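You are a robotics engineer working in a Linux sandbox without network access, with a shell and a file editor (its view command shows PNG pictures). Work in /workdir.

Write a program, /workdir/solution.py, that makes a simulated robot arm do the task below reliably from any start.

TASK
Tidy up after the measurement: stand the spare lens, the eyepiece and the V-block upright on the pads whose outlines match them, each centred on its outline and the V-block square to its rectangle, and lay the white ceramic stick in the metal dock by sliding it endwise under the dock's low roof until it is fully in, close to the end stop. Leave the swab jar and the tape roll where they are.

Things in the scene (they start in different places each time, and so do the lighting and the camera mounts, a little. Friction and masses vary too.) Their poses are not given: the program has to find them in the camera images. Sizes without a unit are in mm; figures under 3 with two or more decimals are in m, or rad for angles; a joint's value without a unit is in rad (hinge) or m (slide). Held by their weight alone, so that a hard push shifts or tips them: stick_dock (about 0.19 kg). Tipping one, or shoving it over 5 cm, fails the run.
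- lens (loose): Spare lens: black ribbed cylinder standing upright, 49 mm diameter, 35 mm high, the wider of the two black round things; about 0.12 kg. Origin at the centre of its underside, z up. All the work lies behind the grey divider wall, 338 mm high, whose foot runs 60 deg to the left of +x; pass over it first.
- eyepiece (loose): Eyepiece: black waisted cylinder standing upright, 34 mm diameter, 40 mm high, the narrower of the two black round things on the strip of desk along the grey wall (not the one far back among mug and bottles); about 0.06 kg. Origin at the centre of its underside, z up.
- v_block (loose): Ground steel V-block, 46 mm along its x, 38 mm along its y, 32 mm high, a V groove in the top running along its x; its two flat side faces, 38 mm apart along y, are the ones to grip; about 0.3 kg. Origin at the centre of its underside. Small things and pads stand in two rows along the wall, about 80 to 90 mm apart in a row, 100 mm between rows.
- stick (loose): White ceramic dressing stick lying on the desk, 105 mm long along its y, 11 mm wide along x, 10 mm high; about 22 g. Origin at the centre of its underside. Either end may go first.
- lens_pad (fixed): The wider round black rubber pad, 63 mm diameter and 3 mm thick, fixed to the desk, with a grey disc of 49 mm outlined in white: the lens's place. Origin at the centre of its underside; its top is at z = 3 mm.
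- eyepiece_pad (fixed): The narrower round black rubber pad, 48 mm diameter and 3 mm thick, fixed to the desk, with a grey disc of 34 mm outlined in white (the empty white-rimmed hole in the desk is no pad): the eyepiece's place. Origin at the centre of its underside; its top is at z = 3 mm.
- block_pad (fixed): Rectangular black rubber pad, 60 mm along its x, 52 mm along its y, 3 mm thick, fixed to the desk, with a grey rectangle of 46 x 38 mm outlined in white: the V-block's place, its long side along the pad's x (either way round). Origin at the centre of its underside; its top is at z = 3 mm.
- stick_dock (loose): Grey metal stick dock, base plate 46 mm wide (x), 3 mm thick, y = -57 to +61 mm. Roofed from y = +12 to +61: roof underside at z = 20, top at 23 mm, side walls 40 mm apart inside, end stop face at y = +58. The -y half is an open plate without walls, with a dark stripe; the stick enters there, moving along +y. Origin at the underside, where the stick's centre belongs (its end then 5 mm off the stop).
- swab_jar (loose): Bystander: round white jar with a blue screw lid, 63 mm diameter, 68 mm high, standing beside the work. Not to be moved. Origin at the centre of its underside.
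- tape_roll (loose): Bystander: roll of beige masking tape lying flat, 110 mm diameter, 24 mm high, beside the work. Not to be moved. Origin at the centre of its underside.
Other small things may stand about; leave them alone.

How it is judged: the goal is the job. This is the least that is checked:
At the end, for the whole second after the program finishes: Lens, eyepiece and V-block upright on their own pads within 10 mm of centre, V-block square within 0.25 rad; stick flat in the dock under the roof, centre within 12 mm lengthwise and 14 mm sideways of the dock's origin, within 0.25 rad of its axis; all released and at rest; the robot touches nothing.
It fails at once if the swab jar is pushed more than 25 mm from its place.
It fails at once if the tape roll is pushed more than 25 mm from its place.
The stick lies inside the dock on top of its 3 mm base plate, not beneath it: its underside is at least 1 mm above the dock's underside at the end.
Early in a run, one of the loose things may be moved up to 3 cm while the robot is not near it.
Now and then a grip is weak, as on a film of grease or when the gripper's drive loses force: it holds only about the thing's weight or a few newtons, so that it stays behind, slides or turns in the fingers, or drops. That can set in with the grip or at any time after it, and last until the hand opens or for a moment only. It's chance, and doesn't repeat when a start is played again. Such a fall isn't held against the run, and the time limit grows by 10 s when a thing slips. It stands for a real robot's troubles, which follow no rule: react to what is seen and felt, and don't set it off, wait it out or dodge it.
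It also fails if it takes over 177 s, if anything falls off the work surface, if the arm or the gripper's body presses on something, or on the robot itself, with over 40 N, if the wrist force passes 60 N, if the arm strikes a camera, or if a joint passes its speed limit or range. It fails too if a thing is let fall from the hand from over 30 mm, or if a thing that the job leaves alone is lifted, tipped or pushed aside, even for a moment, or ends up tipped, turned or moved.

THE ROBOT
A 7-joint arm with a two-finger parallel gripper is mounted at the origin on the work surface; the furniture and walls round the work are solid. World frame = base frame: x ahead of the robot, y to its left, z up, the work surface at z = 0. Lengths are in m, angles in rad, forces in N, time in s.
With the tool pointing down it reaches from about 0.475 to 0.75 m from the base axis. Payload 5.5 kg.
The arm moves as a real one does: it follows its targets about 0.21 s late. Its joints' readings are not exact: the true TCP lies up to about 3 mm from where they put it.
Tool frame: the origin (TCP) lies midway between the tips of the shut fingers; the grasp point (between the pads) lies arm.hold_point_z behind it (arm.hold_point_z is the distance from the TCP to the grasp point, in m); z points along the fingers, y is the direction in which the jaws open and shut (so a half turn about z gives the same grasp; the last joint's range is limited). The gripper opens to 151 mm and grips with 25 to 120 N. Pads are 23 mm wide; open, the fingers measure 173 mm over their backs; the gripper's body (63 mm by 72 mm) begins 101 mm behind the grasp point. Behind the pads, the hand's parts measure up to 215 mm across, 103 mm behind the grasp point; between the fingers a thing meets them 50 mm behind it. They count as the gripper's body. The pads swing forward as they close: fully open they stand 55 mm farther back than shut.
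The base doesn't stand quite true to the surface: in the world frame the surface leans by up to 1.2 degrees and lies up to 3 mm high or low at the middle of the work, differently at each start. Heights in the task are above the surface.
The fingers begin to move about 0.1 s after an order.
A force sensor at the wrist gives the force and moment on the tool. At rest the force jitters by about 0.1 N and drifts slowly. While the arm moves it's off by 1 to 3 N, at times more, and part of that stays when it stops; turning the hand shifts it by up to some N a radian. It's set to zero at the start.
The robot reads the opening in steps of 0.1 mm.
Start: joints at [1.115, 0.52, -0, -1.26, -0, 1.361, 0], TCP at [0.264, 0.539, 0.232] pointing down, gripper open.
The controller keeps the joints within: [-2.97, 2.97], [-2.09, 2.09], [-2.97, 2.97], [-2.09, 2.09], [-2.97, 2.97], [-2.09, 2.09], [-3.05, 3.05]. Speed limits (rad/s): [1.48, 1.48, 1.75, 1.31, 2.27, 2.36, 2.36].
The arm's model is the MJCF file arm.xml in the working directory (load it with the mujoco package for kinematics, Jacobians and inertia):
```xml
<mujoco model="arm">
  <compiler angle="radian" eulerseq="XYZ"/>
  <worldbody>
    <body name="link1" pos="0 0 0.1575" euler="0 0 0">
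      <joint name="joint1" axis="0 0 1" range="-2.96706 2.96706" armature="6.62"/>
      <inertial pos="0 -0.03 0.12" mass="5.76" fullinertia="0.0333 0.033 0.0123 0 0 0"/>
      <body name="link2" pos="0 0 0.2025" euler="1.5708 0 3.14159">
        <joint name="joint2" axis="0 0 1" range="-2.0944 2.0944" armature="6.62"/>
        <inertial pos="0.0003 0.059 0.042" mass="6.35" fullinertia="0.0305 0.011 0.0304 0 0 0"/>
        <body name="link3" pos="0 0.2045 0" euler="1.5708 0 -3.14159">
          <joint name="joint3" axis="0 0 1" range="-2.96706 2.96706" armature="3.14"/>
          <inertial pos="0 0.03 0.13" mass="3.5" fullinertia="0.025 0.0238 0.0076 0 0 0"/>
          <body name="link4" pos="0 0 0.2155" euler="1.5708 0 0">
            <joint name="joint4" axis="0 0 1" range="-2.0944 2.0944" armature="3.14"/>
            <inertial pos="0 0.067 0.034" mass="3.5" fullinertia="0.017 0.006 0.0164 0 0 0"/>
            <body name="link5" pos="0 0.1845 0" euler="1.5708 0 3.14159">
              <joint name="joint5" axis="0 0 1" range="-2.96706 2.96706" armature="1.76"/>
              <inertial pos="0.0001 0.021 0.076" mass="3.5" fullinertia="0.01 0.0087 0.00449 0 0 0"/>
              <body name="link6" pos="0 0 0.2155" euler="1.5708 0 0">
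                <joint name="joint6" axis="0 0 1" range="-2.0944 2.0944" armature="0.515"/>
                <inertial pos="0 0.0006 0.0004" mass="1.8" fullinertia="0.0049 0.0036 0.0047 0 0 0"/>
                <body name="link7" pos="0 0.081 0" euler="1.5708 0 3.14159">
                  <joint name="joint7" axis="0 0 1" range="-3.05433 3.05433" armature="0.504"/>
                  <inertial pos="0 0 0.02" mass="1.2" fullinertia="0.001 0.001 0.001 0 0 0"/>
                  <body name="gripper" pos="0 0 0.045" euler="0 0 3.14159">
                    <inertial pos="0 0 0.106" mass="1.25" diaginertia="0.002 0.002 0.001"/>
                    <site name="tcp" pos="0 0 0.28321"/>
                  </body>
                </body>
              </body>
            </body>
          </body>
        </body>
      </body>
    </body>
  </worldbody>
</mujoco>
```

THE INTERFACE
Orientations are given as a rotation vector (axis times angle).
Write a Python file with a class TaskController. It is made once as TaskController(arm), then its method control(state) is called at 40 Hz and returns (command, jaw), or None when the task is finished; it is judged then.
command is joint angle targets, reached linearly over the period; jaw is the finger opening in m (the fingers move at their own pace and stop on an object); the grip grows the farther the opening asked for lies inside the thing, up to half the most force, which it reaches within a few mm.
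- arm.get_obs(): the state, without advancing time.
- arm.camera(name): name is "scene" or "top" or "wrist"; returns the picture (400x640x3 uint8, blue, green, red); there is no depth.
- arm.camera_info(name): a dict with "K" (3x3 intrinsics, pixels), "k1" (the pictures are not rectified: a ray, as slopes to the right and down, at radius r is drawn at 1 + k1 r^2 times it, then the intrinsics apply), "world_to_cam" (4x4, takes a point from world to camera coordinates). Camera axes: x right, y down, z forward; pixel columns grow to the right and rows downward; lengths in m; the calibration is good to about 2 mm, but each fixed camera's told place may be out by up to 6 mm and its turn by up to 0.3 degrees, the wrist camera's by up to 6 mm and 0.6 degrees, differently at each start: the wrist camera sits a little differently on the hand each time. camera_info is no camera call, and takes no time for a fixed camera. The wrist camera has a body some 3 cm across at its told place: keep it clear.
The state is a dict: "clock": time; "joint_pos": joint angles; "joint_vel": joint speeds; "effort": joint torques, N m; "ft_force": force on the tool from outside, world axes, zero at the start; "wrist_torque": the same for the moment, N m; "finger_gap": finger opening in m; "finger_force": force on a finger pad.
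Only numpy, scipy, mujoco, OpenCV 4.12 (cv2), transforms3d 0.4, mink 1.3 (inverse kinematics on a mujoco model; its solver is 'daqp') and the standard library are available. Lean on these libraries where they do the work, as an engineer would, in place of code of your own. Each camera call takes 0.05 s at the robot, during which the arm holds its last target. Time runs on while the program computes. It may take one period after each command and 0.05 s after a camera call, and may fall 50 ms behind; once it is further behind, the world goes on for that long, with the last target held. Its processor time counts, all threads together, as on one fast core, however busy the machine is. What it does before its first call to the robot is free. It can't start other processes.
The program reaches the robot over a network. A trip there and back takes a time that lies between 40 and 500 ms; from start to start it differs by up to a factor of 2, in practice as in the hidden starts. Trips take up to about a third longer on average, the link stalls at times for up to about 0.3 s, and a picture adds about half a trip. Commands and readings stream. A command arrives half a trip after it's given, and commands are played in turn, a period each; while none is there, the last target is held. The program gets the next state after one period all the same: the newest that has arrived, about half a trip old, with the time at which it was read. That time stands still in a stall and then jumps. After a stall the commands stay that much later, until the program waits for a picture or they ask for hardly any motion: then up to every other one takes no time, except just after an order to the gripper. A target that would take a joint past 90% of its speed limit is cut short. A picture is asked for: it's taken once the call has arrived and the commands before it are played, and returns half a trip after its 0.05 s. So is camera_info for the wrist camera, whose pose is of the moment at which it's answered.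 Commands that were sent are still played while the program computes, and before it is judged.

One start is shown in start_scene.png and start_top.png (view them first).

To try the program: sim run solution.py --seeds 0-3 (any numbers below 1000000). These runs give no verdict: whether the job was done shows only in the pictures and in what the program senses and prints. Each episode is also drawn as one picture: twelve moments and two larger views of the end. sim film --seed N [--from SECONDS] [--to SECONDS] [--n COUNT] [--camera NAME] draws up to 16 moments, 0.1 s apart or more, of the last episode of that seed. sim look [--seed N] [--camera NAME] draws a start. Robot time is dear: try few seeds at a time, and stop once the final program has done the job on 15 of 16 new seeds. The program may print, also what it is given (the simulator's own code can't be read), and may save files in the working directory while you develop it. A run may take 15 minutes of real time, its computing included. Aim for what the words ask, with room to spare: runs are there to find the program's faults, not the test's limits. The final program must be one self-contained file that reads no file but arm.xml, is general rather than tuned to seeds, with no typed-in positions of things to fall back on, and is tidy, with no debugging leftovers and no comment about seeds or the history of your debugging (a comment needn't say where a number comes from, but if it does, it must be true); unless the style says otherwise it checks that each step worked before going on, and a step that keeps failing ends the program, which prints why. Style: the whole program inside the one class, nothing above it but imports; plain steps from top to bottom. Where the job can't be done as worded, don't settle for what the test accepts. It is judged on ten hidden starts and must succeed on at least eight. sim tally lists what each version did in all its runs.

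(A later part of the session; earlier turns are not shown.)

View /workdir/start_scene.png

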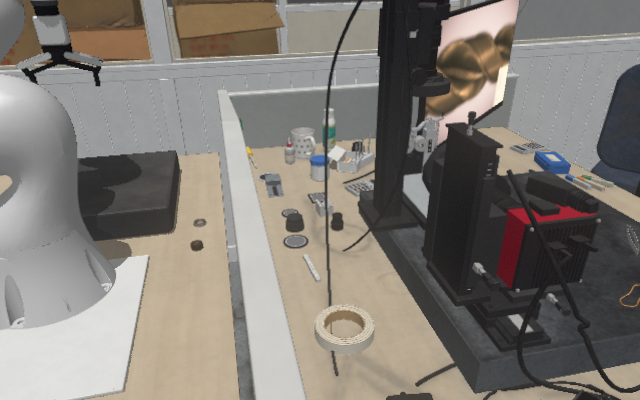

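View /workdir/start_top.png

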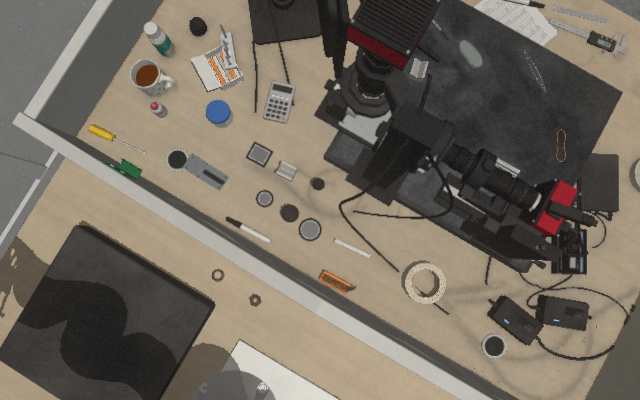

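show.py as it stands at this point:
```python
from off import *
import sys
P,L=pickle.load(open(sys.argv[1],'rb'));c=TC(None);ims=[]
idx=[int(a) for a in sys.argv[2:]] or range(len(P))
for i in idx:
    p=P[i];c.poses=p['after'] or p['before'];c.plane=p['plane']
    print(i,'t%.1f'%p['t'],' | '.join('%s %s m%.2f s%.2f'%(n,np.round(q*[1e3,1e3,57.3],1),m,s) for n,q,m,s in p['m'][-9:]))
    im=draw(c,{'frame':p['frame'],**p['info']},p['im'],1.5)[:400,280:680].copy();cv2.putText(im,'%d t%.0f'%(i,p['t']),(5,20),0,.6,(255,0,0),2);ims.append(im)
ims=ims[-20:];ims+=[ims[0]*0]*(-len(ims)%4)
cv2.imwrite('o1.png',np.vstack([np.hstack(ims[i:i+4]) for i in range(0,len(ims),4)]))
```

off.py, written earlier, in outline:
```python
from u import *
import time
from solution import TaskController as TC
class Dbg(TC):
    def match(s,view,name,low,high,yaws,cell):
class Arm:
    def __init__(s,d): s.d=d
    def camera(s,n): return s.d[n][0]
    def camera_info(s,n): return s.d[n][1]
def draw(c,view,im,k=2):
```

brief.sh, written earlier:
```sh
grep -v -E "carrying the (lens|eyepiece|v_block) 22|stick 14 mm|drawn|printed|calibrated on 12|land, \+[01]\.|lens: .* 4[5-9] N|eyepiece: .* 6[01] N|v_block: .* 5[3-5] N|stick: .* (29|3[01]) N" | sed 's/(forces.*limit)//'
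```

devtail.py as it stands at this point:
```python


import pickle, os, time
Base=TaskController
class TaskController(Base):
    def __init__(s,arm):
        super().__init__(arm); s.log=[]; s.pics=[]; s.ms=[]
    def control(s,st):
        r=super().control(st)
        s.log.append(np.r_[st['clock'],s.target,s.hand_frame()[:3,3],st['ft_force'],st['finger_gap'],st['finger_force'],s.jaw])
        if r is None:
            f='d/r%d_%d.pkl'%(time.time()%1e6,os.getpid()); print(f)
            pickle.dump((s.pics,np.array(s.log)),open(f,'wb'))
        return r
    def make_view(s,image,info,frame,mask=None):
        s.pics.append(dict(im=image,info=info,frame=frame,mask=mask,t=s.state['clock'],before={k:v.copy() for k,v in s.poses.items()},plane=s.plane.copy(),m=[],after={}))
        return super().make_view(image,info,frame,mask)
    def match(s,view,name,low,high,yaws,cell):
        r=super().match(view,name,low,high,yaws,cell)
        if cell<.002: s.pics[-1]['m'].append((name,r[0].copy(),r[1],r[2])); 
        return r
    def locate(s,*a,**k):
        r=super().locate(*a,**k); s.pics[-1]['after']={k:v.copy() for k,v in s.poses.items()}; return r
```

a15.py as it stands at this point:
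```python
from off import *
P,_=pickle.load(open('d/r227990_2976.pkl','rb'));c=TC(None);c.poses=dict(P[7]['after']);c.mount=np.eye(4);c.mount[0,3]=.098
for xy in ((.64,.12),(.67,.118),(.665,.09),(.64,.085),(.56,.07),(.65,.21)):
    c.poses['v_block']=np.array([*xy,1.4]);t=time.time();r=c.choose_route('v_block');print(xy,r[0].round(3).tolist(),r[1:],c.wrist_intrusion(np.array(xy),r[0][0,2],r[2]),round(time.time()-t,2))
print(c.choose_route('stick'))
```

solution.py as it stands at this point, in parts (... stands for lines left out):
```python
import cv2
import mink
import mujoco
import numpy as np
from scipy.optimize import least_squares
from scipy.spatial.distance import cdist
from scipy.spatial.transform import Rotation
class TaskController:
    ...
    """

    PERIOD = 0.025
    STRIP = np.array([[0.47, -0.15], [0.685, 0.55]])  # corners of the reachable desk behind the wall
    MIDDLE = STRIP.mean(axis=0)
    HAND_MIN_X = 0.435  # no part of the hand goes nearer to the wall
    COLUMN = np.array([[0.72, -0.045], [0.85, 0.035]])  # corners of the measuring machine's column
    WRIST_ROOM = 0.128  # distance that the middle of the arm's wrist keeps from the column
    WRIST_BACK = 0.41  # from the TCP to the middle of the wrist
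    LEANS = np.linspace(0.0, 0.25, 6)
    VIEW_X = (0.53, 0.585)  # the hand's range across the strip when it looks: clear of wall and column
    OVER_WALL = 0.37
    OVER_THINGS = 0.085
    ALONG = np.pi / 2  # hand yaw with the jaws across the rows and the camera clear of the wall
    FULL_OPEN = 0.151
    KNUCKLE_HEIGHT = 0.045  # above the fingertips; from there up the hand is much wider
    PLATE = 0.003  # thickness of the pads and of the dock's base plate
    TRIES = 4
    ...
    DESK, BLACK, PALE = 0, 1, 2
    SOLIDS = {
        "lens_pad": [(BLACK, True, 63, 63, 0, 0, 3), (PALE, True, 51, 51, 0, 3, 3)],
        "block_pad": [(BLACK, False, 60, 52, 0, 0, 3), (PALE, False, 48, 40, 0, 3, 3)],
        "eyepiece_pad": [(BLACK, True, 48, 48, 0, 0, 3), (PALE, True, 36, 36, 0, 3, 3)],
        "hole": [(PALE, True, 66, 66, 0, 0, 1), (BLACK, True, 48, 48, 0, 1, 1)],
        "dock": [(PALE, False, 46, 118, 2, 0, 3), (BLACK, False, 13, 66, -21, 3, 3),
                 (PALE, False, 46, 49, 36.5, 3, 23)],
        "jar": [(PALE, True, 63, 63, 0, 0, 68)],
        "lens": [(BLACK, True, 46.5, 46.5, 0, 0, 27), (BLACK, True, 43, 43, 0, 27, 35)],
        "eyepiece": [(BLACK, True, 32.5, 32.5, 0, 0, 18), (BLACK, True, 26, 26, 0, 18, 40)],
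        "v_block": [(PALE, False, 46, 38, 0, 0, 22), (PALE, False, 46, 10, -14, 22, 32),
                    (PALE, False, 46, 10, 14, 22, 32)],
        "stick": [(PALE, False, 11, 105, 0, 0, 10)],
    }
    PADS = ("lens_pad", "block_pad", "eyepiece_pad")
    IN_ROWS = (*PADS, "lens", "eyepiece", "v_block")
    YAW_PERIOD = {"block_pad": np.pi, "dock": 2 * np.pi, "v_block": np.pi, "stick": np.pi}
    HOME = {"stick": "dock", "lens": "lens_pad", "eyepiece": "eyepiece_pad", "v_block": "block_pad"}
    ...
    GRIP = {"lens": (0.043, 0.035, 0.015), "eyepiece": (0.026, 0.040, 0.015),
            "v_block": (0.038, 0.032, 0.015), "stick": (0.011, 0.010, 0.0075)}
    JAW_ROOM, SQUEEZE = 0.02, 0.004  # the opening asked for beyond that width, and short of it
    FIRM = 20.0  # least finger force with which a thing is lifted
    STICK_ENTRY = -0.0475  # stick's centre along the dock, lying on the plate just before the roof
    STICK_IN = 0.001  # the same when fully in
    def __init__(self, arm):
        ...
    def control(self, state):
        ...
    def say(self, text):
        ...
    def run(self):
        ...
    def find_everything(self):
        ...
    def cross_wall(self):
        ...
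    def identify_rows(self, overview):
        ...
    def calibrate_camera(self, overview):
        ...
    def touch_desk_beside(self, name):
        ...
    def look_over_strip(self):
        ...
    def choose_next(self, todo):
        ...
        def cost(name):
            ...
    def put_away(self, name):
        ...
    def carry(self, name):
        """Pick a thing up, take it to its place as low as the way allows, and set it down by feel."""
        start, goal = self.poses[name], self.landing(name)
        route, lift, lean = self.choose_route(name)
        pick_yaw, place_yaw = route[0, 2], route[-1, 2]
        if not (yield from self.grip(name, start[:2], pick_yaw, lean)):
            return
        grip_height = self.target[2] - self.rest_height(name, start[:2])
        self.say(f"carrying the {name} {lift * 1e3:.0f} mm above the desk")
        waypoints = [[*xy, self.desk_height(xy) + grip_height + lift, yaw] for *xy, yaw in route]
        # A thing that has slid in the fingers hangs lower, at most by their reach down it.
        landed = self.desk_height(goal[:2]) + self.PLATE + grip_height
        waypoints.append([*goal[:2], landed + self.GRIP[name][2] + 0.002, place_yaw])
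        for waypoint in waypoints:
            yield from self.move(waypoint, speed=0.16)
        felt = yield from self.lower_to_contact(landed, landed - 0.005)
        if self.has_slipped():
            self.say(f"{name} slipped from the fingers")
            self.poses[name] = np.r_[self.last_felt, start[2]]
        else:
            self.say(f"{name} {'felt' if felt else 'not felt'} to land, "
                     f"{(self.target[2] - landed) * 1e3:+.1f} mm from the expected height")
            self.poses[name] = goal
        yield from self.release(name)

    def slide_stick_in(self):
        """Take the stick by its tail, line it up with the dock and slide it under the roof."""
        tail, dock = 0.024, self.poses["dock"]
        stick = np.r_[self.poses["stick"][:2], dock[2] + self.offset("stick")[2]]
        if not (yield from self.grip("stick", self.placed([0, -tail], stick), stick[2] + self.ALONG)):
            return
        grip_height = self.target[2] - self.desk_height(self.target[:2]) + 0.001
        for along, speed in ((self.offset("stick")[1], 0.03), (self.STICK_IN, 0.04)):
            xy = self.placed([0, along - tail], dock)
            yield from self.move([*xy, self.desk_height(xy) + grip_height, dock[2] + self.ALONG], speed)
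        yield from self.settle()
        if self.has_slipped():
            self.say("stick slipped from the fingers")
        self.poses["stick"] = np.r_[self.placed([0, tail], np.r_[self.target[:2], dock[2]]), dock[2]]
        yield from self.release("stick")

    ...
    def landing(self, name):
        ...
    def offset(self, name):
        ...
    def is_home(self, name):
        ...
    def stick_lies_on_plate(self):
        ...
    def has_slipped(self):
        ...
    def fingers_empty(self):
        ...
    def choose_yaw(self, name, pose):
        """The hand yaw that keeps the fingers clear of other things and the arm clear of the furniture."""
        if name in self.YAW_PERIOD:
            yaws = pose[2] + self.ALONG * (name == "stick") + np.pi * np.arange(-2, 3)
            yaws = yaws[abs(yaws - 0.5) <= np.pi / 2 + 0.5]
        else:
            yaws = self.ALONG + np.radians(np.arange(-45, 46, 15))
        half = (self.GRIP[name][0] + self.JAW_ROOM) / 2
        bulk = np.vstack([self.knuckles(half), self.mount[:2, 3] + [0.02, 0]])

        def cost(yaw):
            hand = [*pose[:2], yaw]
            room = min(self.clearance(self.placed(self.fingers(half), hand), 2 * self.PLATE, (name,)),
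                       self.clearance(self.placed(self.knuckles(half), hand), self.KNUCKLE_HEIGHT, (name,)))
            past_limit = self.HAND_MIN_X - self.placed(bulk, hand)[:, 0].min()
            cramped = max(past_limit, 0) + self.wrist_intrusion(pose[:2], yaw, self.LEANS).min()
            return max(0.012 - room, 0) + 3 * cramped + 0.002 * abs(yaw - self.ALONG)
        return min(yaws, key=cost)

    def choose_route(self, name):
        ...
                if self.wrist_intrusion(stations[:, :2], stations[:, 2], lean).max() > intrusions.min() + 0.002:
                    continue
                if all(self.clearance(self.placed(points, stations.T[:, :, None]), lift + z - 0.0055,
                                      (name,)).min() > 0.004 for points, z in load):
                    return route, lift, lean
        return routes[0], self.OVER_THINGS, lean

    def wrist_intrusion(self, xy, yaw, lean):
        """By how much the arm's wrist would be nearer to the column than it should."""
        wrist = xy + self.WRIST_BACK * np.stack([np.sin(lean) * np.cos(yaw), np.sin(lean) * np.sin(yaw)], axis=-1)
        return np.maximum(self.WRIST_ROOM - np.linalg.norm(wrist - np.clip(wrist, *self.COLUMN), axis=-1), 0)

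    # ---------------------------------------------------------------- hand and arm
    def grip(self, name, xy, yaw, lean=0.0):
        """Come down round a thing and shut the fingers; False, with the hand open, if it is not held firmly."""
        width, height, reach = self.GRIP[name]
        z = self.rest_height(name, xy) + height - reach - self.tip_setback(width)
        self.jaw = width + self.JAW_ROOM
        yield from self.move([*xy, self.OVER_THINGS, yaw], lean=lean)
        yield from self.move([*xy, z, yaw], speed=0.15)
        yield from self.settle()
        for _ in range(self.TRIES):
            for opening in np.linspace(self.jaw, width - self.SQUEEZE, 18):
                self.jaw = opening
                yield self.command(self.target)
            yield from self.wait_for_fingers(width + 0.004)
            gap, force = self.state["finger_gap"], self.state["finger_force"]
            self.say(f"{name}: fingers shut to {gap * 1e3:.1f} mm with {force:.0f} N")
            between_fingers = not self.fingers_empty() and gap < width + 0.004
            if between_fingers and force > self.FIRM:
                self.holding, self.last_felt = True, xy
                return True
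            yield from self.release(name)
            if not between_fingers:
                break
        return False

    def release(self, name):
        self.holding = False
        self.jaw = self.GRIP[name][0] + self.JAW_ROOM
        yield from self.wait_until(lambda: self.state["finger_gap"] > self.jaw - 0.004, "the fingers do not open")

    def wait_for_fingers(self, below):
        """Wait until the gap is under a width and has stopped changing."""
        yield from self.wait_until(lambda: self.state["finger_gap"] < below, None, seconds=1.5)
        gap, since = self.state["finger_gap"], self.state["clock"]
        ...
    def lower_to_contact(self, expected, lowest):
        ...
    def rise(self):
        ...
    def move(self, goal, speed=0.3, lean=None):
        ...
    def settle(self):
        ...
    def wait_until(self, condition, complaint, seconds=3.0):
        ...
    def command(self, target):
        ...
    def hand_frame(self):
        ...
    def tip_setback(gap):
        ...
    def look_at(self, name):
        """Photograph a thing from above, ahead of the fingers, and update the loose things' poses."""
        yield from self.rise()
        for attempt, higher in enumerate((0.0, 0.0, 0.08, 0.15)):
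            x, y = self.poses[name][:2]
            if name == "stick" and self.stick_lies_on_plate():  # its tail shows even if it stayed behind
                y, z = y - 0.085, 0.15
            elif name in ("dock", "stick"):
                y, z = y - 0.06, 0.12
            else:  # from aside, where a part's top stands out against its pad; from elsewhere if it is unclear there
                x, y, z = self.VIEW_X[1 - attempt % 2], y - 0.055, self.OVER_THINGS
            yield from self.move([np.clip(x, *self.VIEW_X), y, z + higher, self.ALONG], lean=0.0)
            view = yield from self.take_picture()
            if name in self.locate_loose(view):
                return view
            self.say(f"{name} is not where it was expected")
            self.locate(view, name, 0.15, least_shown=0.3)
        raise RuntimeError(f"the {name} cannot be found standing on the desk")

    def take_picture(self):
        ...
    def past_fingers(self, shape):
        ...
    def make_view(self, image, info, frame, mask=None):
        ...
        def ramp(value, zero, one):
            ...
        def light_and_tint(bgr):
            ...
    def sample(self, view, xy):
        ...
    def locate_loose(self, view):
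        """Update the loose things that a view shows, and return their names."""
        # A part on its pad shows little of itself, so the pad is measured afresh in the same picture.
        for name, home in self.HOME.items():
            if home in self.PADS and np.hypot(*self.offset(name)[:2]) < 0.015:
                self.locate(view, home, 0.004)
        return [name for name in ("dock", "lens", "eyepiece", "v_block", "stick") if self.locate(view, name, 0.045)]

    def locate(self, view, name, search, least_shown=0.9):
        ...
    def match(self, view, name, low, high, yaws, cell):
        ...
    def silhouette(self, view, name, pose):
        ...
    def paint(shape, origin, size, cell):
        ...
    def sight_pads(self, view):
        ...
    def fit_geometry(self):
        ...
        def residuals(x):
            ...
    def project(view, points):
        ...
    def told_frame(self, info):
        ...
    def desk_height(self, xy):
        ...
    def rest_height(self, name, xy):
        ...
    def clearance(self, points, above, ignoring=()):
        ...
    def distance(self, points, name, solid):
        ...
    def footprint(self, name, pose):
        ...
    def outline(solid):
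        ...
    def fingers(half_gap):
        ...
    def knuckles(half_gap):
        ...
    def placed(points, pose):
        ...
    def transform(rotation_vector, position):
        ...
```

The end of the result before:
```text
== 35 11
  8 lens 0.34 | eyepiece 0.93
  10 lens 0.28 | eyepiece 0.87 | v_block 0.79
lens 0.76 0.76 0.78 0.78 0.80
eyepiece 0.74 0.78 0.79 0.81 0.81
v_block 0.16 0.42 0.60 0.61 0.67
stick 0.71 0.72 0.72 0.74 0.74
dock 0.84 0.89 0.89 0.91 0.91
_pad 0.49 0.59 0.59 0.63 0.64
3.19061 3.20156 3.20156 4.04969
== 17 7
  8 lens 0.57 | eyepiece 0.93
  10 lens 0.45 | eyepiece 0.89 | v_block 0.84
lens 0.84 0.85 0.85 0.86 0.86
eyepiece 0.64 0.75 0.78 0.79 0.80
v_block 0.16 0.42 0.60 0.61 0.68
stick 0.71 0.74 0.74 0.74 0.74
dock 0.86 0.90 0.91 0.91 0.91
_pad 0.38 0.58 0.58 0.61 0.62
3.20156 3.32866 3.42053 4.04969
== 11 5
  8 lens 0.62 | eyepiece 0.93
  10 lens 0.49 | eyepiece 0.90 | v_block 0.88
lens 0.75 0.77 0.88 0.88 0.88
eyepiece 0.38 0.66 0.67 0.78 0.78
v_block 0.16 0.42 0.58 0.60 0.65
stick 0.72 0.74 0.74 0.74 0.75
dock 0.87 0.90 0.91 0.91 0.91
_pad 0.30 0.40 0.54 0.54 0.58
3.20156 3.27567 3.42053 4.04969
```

```bash
cd /workdir; sed -E -i "s/np.float32\(1\)\), np.ones\(\([0-9]+, [0-9]+\)/np.float32(1)), np.ones((17, 17)/; s/\(nearest_black < 1\), \([0-9]+, [0-9]+\)/(nearest_black < 1), (7, 7)/" solution.py; sim run solution.py --seeds 200,201,300,301 | tee h0.log | sh brief.sh
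```

```text
seed 200: stopped at 65.98 s: the force at the wrist passed 60 N (65.98 s, 3.36 s of it while the program computed)
  peaks : {'wrist_N': 74.27, 'joint_speed': 0.65}
      26.6 s  desk felt +4.0 mm from where it was expected
      39.2 s  desk felt +1.3 mm from where it was expected
      48.3 s  lens: fingers shut to 40.5 mm with 50 N
      58.8 s  lens felt to land, -1.3 mm from the expected height
      61.9 s  lens at (+0.9, -0.7) mm, +0.00 rad from the lens_pad
seed 201: ran (130.9 s, 4.79 s of it while the program computed)
  peaks : {'wrist_N': 19.91, 'joint_speed': 0.65}
      26.4 s  desk felt +2.7 mm from where it was expected
      38.9 s  desk felt +0.0 mm from where it was expected
      59.7 s  lens at (+4.0, -1.0) mm, +0.00 rad from the lens_pad
      76.8 s  v_block at (-1.0, -1.2) mm, +0.00 rad from the block_pad
     110.0 s  stick at (+1.0, +2.5) mm, -0.03 rad from the dock
     127.0 s  eyepiece at (+0.1, +0.4) mm, +0.00 rad from the eyepiece_pad
     129.2 s  done: everything is in its place
seed 300: ran (143.31 s, 4.97 s of it while the program computed)
  peaks : {'wrist_N': 25.7, 'joint_speed': 0.65}
      28.2 s  desk felt +1.5 mm from where it was expected
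      41.5 s  desk felt -0.1 mm from where it was expected
      60.8 s  v_block felt to land, -0.1 mm from the expected height
      64.0 s  v_block at (+0.7, +0.1) mm, +0.00 rad from the block_pad
      83.3 s  eyepiece at (-0.6, +0.1) mm, +0.00 rad from the eyepiece_pad
     101.9 s  lens at (-2.0, -0.4) mm, +0.00 rad from the lens_pad
     111.7 s  stick: fingers shut to 10.5 mm with 2 N
     113.2 s  carrying the stick 29 mm above the desk
     138.3 s  stick at (-0.3, -0.9) mm, +0.03 rad from the dock
     141.6 s  done: everything is in its place
seed 301: ran (157.28 s, 5.87 s of it while the program computed)
  peaks : {'wrist_N': 22.51, 'joint_speed': 0.65}
      15.9 s  camera calibrated on 10 sightings, misfit 0.1 mm
      30.5 s  desk felt -1.5 mm from where it was expected
      42.9 s  desk felt +1.8 mm from where it was expected
      48.9 s  eyepiece is not where it was expected
      66.1 s  eyepiece is not where it was expected
      68.1 s  eyepiece at (+0.1, -0.6) mm, +0.00 rad from the eyepiece_pad
      70.3 s  lens is not where it was expected
      72.3 s  lens is not where it was expected
      74.6 s  lens is not where it was expected
      95.8 s  lens at (-2.0, -0.9) mm, +0.00 rad from the lens_pad
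     113.6 s  v_block at (-0.9, -0.6) mm, +0.00 rad from the block_pad
     123.4 s  stick: fingers shut to 9.9 mm with 9 N
     125.0 s  carrying the stick 29 mm above the desk
     149.8 s  stick at (-0.5, +2.5) mm, +0.04 rad from the dock
     155.7 s  v_block at (-1.0, -0.9) mm, +0.00 rad from the block_pad
     155.7 s  done: everything is in its place
4 run
```

```bash
cd /workdir; sim film --seed 200 --from 64.4 --to 66 --n 8 --camera wrist; cp $(grep -o '/workdir/pics/film.*_200.png' h0.log) f200.png; cat solution.py devtail.py | sed 's/        if r is None:/        if st["clock"]>78 or (s.poses.get("v_block",[0])[0]>.66 and st["clock"]>64.6): r=None\n        if r is None:/' > dev7.py; sim run dev7.py --seeds 200,301 > l7; grep pkl l7; set -- $(grep -o 'd/r.*pkl' l7); python show.py $1 0 1 7 10 | cut -c1-600; cp o1.png o2.png; python show.py $2 1 4 7 8 9 10 11 12 13 14 15 | cut -c1-400; python -c "
import cv2,numpy as np;cv2.imwrite('o1.png',np.vstack([cv2.imread('o2.png'),cv2.imread('o1.png')]))"
```

View /workdir/o1.png

View /workdir/f200.png

```text
picture: /workdir/pics/part_4_200.png
    d/r228459_3354.pkl
0 t0.0 block_pad [636.8 106.3 -85.8] m0.81 s1.00 | eyepiece_pad [537.6 143.6   0. ] m0.77 s1.00 | hole [508.3 480.7   0. ] m0.89 s1.00 | dock [543.4 -57.3   4.3] m0.93 s1.00 | jar [653.1 422.7   0. ] m0.87 s1.00 | lens [536.2  66.8   0. ] m0.93 s1.00 | eyepiece [532.9 215.5   0. ] m0.80 s1.00 | v_block [639.6 207.4 -89.1] m0.89 s1.00 | stick [526.5 387.4   0.1] m0.84 s1.00
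1 t7.0 lens_pad [637.1 117.9   0. ] m0.59 s1.00 | block_pad [629.8 300.3 -39.2] m0.23 s1.00 | eyepiece_pad [539.1 156.2   0. ] m0.84 s1.00 | lens [522.9  83.2   0. ] m0.93 s1.00 | eyepiece [534.2 228.2   0. ] m0.83 s1.00 | v_block [628.3 295.1 -12.2] m0.68 s1.00
7 t46.3 dock [540.2 -48.    3.8] m0.94 s0.39 | lens [516.7  79.4   0. ] m0.08 s1.00 | eyepiece [541.6 176.    0. ] m-0.99 s1.00 | v_block [637.6 216.8 -89.4] m0.93 s1.00 | stick [525.6 398.4  -0.9] m0.78 s0.34
10 t53.1 eyepiece [536.1 175.9   0. ] m-0.99 s1.00 | v_block [638.  216.8 -88.9] m0.95 s1.00 | eyepiece [470.8  76.9   0. ] m0.00 s0.00
Traceback (most recent call last):
  File "/workdir/show.py", line 3, in <module>
    P,L=pickle.load(open(sys.argv[1],'rb'));c=TC(None);ims=[]
                    ~~~~^^^^^^^^^^^^^^^^^^
FileNotFoundError: [Errno 2] No such file or directory: '1'
```

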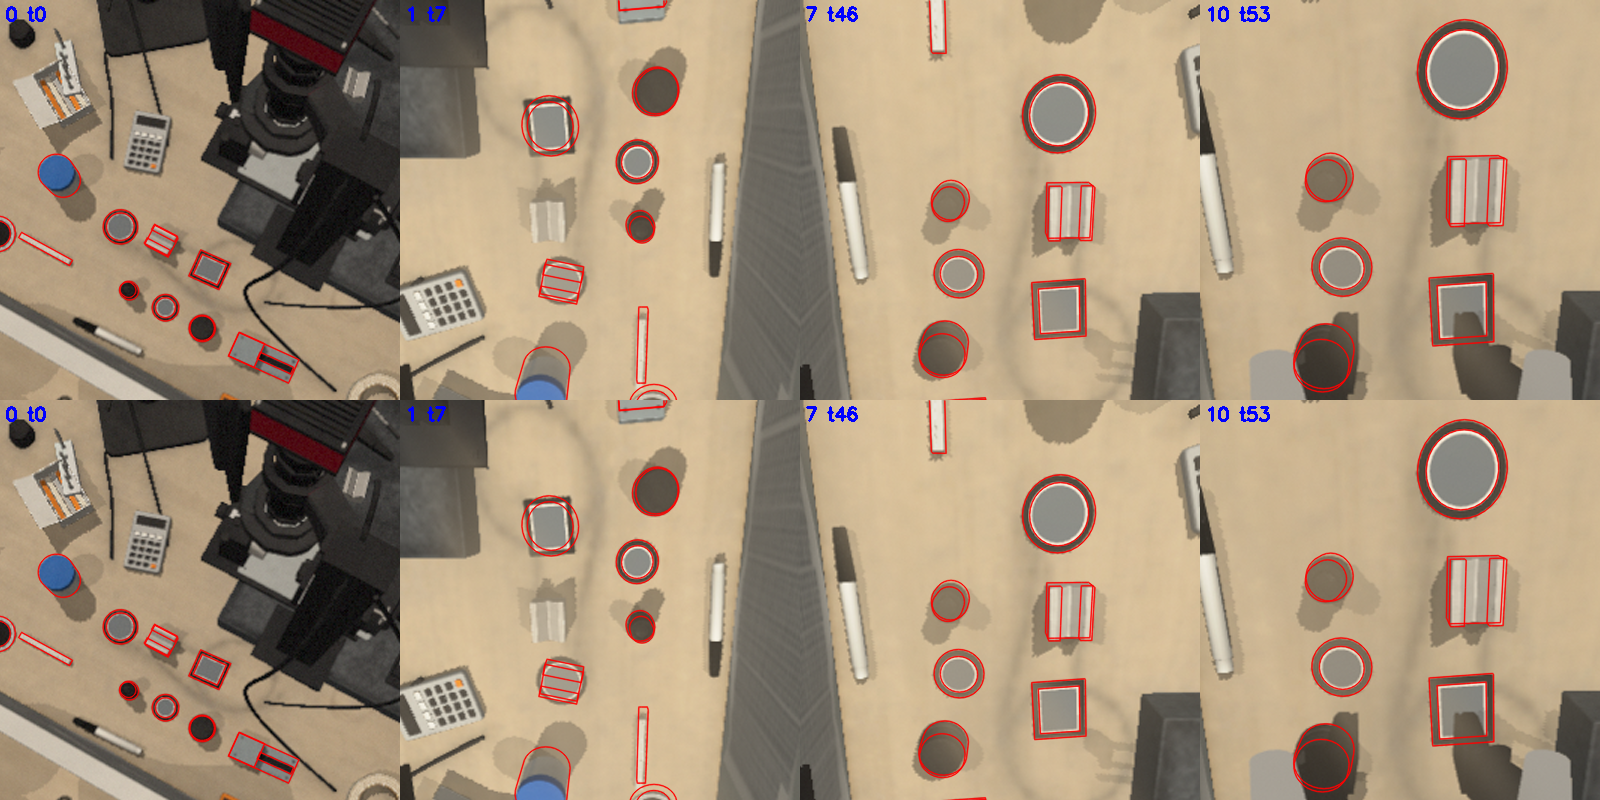

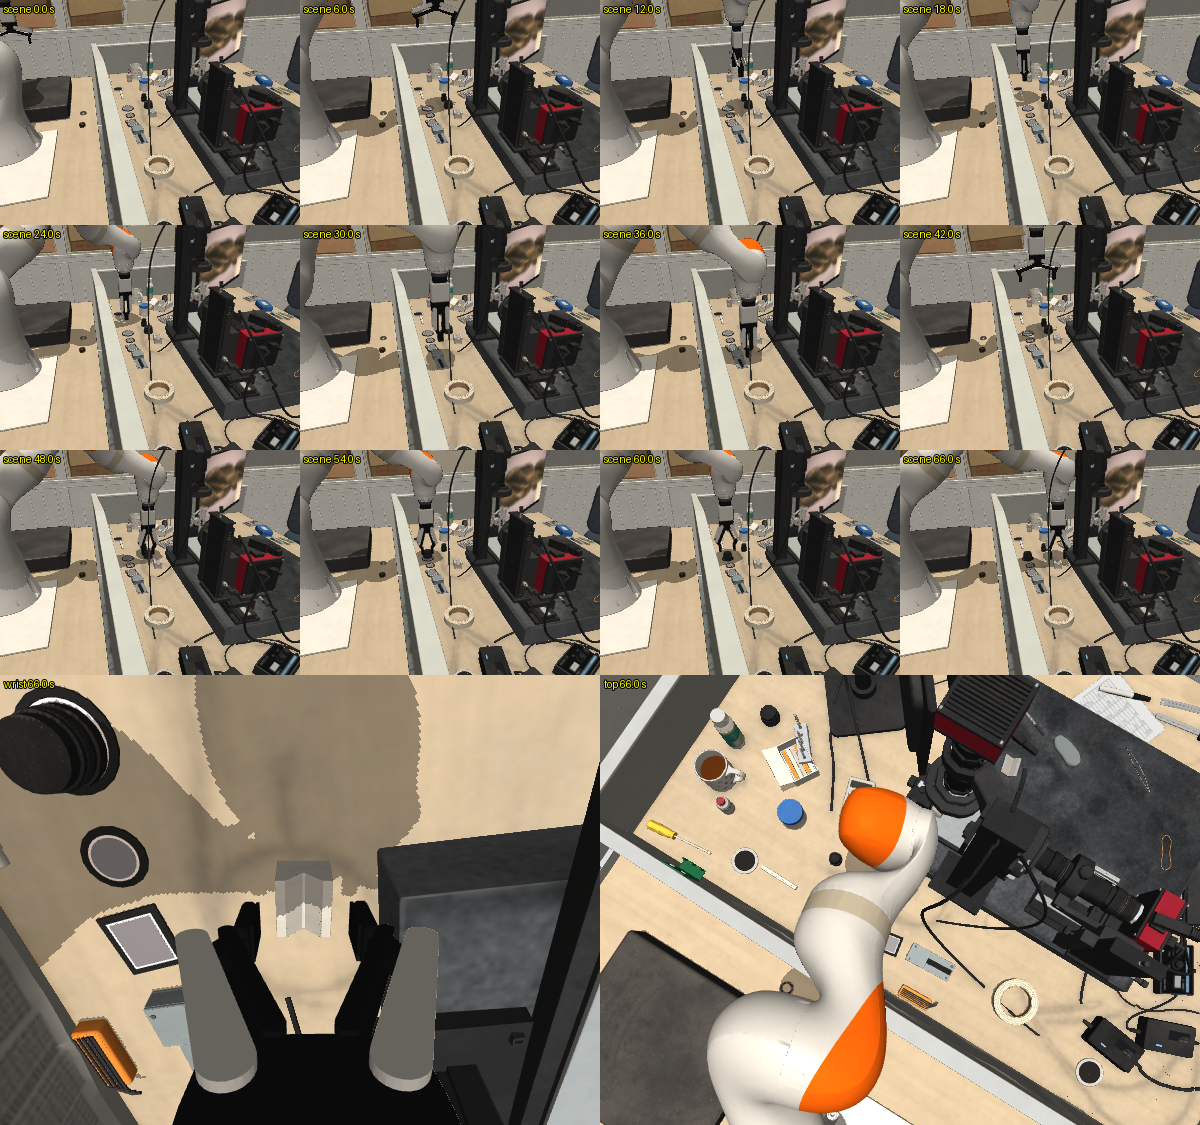

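```bash
cd /workdir; cat solution.py devtail.py | sed 's/        if r is None:/        if st["clock"]>19: r=None\n        if r is None:/' > dev7.py; sim run dev7.py --seeds 200 > l7; cat > a16.py <<'E'
from off import *
import re
f=re.search('d/r.*pkl',open('l7').read())[0];P,_=pickle.load(open(f,'rb'));print(P[5]['before'])
c=TC(None);rows=[]
for g,i in (('d/r227990_2976.pkl',7),('d/r226238_1674.pkl',7),('d/r226237_1676.pkl',11)):
    p=pickle.load(open(g,'rb'))[0][i];c.plane=p['plane'];o=[]
    for z in (0,.05,.06,.07):
        xy=np.mgrid[.66:.76:.00025,.18:.10:-.00025].T;px=c.project({'frame':p['frame'],**p['info']},np.dstack([xy,c.desk_height(xy)+z])).astype(np.float32)
        im=cv2.remap((255*(p['im']/255)**.5).astype(np.uint8),px,None,1)
        for k in range(0,400,40):cv2.line(im,(k,0),(k,15),(0,0,255));cv2.putText(im,str(660+k//4),(k,28),0,.35,(0,0,255));cv2.line(im,(0,k),(15,k),(0,0,255));cv2.putText(im,str(180-k//4),(16,k+4),0,.35,(0,0,255))
        o.append(im)
    rows.append(np.hstack(o))
cv2.imwrite('o1.png',np.vstack(rows))
P,_=pickle.load(open('d/r228459_3354.pkl','rb'))
for i in range(7,len(P)):
    p=P[i];c.plane=p['plane'];im=p['im'].astype(np.float32);v={'frame':p['frame'],**p['info']};o=[]
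    ref=np.percentile(im[:200,220:420].mean(2),85);T=(im[...,2]-im[...,0])/(im[...,2]+im[...,0]+4);tr=np.median(T[:200,220:420])
    for n in ('eyepiece','lens'):
        x,y=c.project(v,np.r_[p['before'][n][:2],.035]).astype(int)
        if 5<y<280:o.append('%s (%d,%d) L%.2f g%.3f'%(n,x,y,im[y-3:y+4,x-3:x+4].mean()/ref,tr-T[y-3:y+4,x-3:x+4].mean()))
    print(i,o,[(n,round(m,2)) for n,_,m,s in p['m'] if n in('lens','eyepiece') and s>.9])
E
python a16.py
```

View /workdir/o1.png

```text
{'hole': array([0.5043, 0.4921, 0.    ]), 'dock': array([ 0.5337, -0.0495,  0.06  ]), 'jar': array([0.6639, 0.4475, 0.    ]), 'stick': array([ 0.5142,  0.3937, -0.001 ]), 'lens_pad': array([0.5245, 0.2235, 0.    ]), 'block_pad': array([ 0.5209,  0.0721, -1.4008]), 'eyepiece_pad': array([0.5252, 0.1465, 0.    ]), 'lens': array([0.6343, 0.2115, 0.    ]), 'eyepiece': array([0.6284, 0.2973, 0.    ]), 'v_block': array([0.6582, 0.105 , 1.4535])}
7 ['eyepiece (284,136) L0.62 g0.014', 'lens (280,237) L0.46 g0.033'] [('lens', np.float64(0.08)), ('eyepiece', np.float64(-0.99))]
8 ['eyepiece (256,133) L0.60 g0.007'] []
9 ['eyepiece (323,133) L0.43 g0.030'] [('eyepiece', np.float64(0.28)), ('eyepiece', np.float64(0.29))]
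10 ['eyepiece (269,120) L0.62 g0.010', 'lens (267,244) L0.30 g0.038'] [('eyepiece', np.float64(-0.99))]
11 ['eyepiece (322,113) L0.42 g0.035', 'lens (313,220) L0.56 g0.021'] [('eyepiece', np.float64(0.85))]
12 ['eyepiece (262,133) L0.57 g0.008', 'lens (249,215) L0.39 g0.052'] [('eyepiece', np.float64(-0.04))]
13 ['eyepiece (330,133) L0.40 g0.037', 'lens (311,215) L0.52 g0.023'] [('eyepiece', np.float64(0.75))]
14 ['eyepiece (258,30) L0.37 g0.047', 'lens (242,133) L0.57 g0.011'] [('lens', np.float64(-0.7)), ('eyepiece', np.float64(0.79))]
15 ['eyepiece (333,32) L0.38 g0.041', 'lens (310,133) L0.50 g0.024'] [('lens', np.float64(-0.08)), ('eyepiece', np.float64(0.94))]
```

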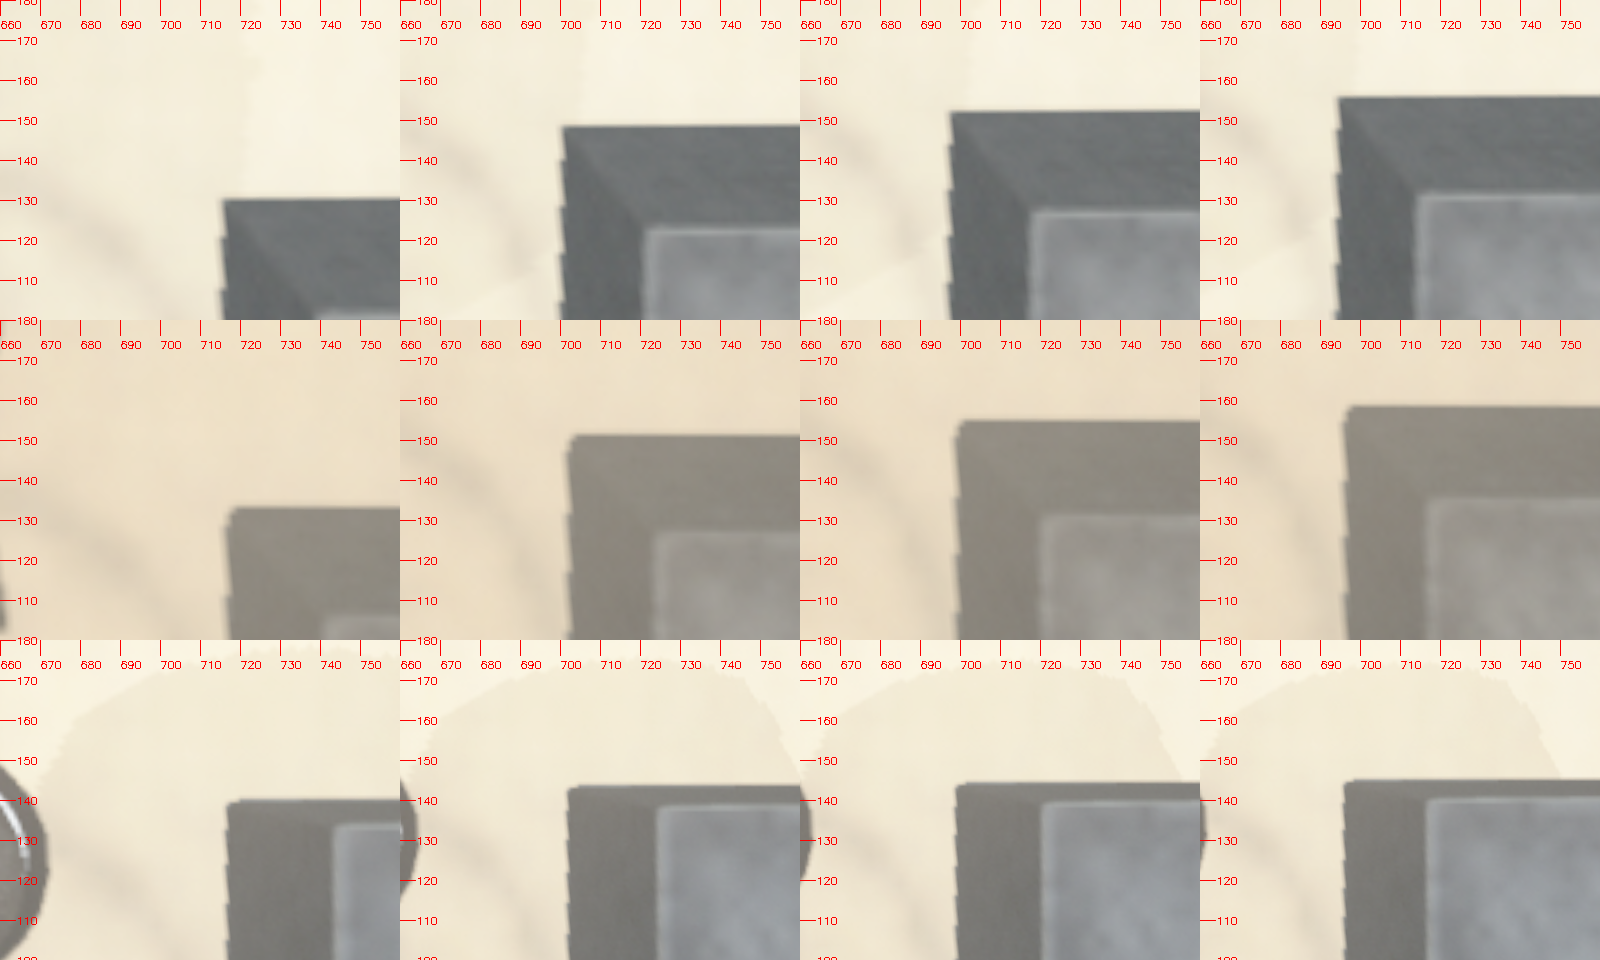

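```bash
cd /workdir; python - <<'E'
s=open('solution.py').read()
def rep(a,b):
    global s
    assert s.count(a)==1,a
    s=s.replace(a,b)
rep('''    WRIST_ROOM =''','''    MACHINE_CORNER = (0.70, 0.15)  # its base, taller than the parts, lies beyond this x and below this y
    WRIST_ROOM =''')
rep('''    OVER_WALL =''','''    # Viewpoints for a part, tried in turn: (hand's x, how far the part lies ahead of the TCP, extra height).
    VIEWS = ((0.585, 0.055, 0.0), (0.53, 0.055, 0.0), (0.585, 0.115, 0.03), (0.53, 0.115, 0.03), (0.585, 0.055, 0.15))
    OVER_WALL =''')
rep('np.arange(-45, 46, 15)','np.arange(-45, 76, 15)')
rep('''            cramped = max(past_limit, 0) + self.wrist_intrusion(pose[:2], yaw, self.LEANS).min()
''','''            cramped = (max(past_limit, 0) + self.finger_intrusion(hand, half)
                       + self.wrist_intrusion(pose[:2], yaw, self.LEANS).min())
''')
rep('''    def wrist_intrusion(''','''    def finger_intrusion(self, hand, half_gap):
        """How far the thick upper part of a finger would reach over the machine's base."""
        x, y = self.placed(self.fingers(half_gap + 0.007), hand).T
        return max(np.minimum(x - self.MACHINE_CORNER[0], self.MACHINE_CORNER[1] - y).max(), 0)

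    def wrist_intrusion(''')
rep('''        self.jaw = width + self.JAW_ROOM
''','''        self.jaw = width + self.JAW_ROOM
        self.jaw -= min(2 * self.finger_intrusion([*xy, yaw], self.jaw / 2 + 0.003), 0.65 * self.JAW_ROOM)
        opened = self.jaw
''')
rep('''            yield from self.release(name)
            if not between''','''            yield from self.release(opened)
            if not between''')
rep('''    def release(self, name):
        self.holding = False
        self.jaw = self.GRIP[name][0] + self.JAW_ROOM
        yield from self.wait_until(lambda: self.state["finger_gap"] > self.jaw - 0.004,''','''    def release(self, opening):
        self.holding, self.jaw = False, opening
        yield from self.wait_until(lambda: self.state["finger_gap"] > opening - 0.003,''')
rep('''        self.jaw = width + self.JAW_ROOM
        self.jaw -= min(2 * self.finger_intrusion([*xy, yaw], self.jaw / 2 + 0.003), 0.65 * self.JAW_ROOM)
        opened = self.jaw
''','''        opened = width + self.JAW_ROOM  # less beside the machine's base
        opened -= min(2 * self.finger_intrusion([*xy, yaw], opened / 2 + 0.003), 0.65 * self.JAW_ROOM)
        self.jaw = opened
''')
rep('yield from self.release(name)','yield from self.release(self.GRIP[name][0] + self.JAW_ROOM)')
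rep('self.release("stick")','self.release(self.GRIP["stick"][0] + self.JAW_ROOM)')
rep('for attempt, higher in enumerate((0.0, 0.0, 0.08, 0.15)):','for attempt, (view_x, ahead, higher) in enumerate(self.VIEWS):')
rep('''            else:  # from aside, where a part's top stands out against its pad; from elsewhere if it is unclear there
                x, y, z = self.VIEW_X[1 - attempt % 2], y - 0.055, self.OVER_THINGS
''','''            else:  # first from between the rows, where a part's top stands out against its pad
                x, y, z = view_x, y - ahead, self.OVER_THINGS
''')
rep('''            if name in self.locate_loose(view):
                return view
            self.say(f"{name} is not where it was expected")
            self.locate(view, name, 0.15, least_shown=0.3)
''','''            match = self.locate_loose(view)[name]
            if match > (0.6 if attempt < 3 else 0.0):
                return view
            self.say(f"{name} is not seen clearly where it was expected")
            if not match:
                self.locate(view, name, 0.15, least_shown=0.3)
''')
rep('and return their names."""','and return how well each fits."""')
rep('''        return [name for name in ("dock", "lens", "eyepiece", "v_block", "stick") if self.locate(view, name, 0.045)]''',
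'''        return {name: self.locate(view, name, 0.045) for name in ("dock", "lens", "eyepiece", "v_block", "stick")}''')
open('solution.py','w').write(s)
E
awk 'length>120' solution.py; sed -i "s/'v_block'/N/g; s/^for xy in .*/for N,xy in [(n,p) for n in ('lens','eyepiece') for p in ((.645,.12),(.66,.105),(.675,.12),(.5,.07))]:/" a15.py; python a15.py | head -8; sim run solution.py --seeds 200,301 | tee h0.log | sh brief.sh
```

```text
(0.645, 0.12) [[0.645, 0.12, 2.88], [0.526, 0.144, 1.571]] (0.05, np.float64(0.05)) 0.0 0.03
(0.66, 0.105) [[0.66, 0.105, 2.618], [0.526, 0.144, 1.571]] (0.05, np.float64(0.1)) 0.0 0.03
(0.675, 0.12) [[0.675, 0.12, 2.618], [0.526, 0.144, 1.571]] (0.05, np.float64(0.1)) 0.0 0.03
(0.5, 0.07) [[0.5, 0.07, 0.785], [0.526, 0.144, 1.571]] (0.022, np.float64(0.0)) 0.0 0.01
(0.645, 0.12) [[0.645, 0.12, 2.88], [0.637, 0.212, 1.571]] (0.05, np.float64(0.05)) 0.0 0.03
(0.66, 0.105) [[0.66, 0.105, 2.618], [0.66, 0.105, 2.618], [0.66, 0.212, 1.571], [0.637, 0.212, 1.571]] (0.022, np.float64(0.1)) 0.0 0.01
(0.675, 0.12) [[0.675, 0.12, 2.88], [0.637, 0.212, 1.571]] (0.022, np.float64(0.15000000000000002)) 0.0 0.01
(0.5, 0.07) [[0.5, 0.07, 1.571], [0.637, 0.212, 1.571]] (0.05, np.float64(0.0)) 0.0 0.02
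seed 200: stopped at 61.78 s: the arm or the gripper's body pressed on something with over 40 N (gripper body on granite_plate_c0) (61.78 s, 3.43 s of it while the program computed)
  peaks : {'wrist_N': 46.47, 'joint_speed': 0.65}
      26.6 s  desk felt +4.0 mm from where it was expected
      39.2 s  desk felt +1.2 mm from where it was expected
      48.4 s  lens: fingers shut to 40.5 mm with 50 N
      54.4 s  lens felt to land, +7.5 mm from the expected height
      57.5 s  lens at (+1.6, -1.0) mm, +0.00 rad from the lens_pad
seed 301: ran (157.0 s, 5.81 s of it while the program computed)
  peaks : {'wrist_N': 22.39, 'joint_speed': 0.65}
      15.7 s  camera calibrated on 10 sightings, misfit 0.1 mm
      30.4 s  desk felt -1.4 mm from where it was expected
      42.8 s  desk felt +1.8 mm from where it was expected
      48.7 s  eyepiece is not seen clearly where it was expected
      50.7 s  eyepiece is not seen clearly where it was expected
      52.8 s  eyepiece is not seen clearly where it was expected
      70.4 s  eyepiece is not seen clearly where it was expected
      72.5 s  eyepiece at (+0.1, +0.4) mm, +0.00 rad from the eyepiece_pad
      74.6 s  lens is not seen clearly where it was expected
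      76.6 s  lens is not seen clearly where it was expected
      78.8 s  lens is not seen clearly where it was expected
      99.5 s  lens at (-3.1, +2.8) mm, +0.00 rad from the lens_pad
     117.3 s  v_block at (-1.0, -0.6) mm, -0.00 rad from the block_pad
     127.0 s  carrying the stick 29 mm above the desk
     152.0 s  stick at (-0.6, +2.7) mm, +0.04 rad from the dock
     155.3 s  done: everything is in its place
2 run
```

```bash
cd /workdir; python - <<'E'
s=open('solution.py').read()
def rep(a,b):
    global s
    assert s.count(a)==1,a
    s=s.replace(a,b)
rep('''    WRIST_ROOM =''','''    BESIDE_MACHINE = 0.025  # least height of the fingertips at which the knuckles pass over that base
    WRIST_ROOM =''')
rep('''        z = self.rest_height(name, xy) + height - reach - self.tip_setback(width)
        opened = width + self.JAW_ROOM  # less beside the machine's base
        opened -= min(2 * self.finger_intrusion([*xy, yaw], opened / 2 + 0.003), 0.65 * self.JAW_ROOM)
        self.jaw = opened
''','''        tips, opened = self.rest_height(name, xy) + height - reach, width + self.JAW_ROOM
        # Beside the machine's base the hand opens less and takes the thing higher up.
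        opened -= min(2 * self.machine_intrusion(self.fingers(opened / 2 + 0.01), [*xy, yaw]), 0.65 * self.JAW_ROOM)
        if name != "stick" and self.machine_intrusion(self.knuckles(opened / 2 - 0.005), [*xy, yaw]):
            tips = max(tips, self.desk_height(xy) + self.BESIDE_MACHINE)
        self.jaw = opened
''')
rep('yield from self.move([*xy, z, yaw], speed=0.15)','yield from self.move([*xy, tips - self.tip_setback(width), yaw], speed=0.15)')
rep('self.finger_intrusion(hand, half)','self.machine_intrusion(self.fingers(half + 0.007), hand)')
rep('''    def finger_intrusion(self, hand, half_gap):
        """How far the thick upper part of a finger would reach over the machine's base."""
        x, y = self.placed(self.fingers(half_gap + 0.007), hand).T
''','''    def machine_intrusion(self, points, hand):
        """How far points of the hand would reach over the machine's base."""
        x, y = self.placed(points, hand).T
''')
open('solution.py','w').write(s)
E
awk 'length>120' solution.py; sim run solution.py --seeds 200 | tee h0.log
```

```text
seed 200: stopped at 66.06 s: the arm or the gripper's body pressed on something with over 40 N (gripper body on granite_plate_c0) (66.06 s, 3.47 s of it while the program computed)
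  peaks (forces smoothed over 0.04 s; joint_speed as a share of its limit): {'wrist_N': 52.56, 'joint_speed': 0.65}
  printed:
      15.7 s  camera calibrated on 12 sightings, misfit 0.1 mm
      26.5 s  desk felt +4.1 mm from where it was expected
      39.2 s  desk felt +1.1 mm from where it was expected
      48.4 s  lens: fingers shut to 40.5 mm with 50 N
      48.4 s  carrying the lens 22 mm above the desk
      58.8 s  lens felt to land, -1.3 mm from the expected height
      61.9 s  lens at (+0.9, -0.7) mm, +0.00 rad from the lens_pad
seed 200 drawn, picture: /workdir/pics/film_46_200.png
1 run
```

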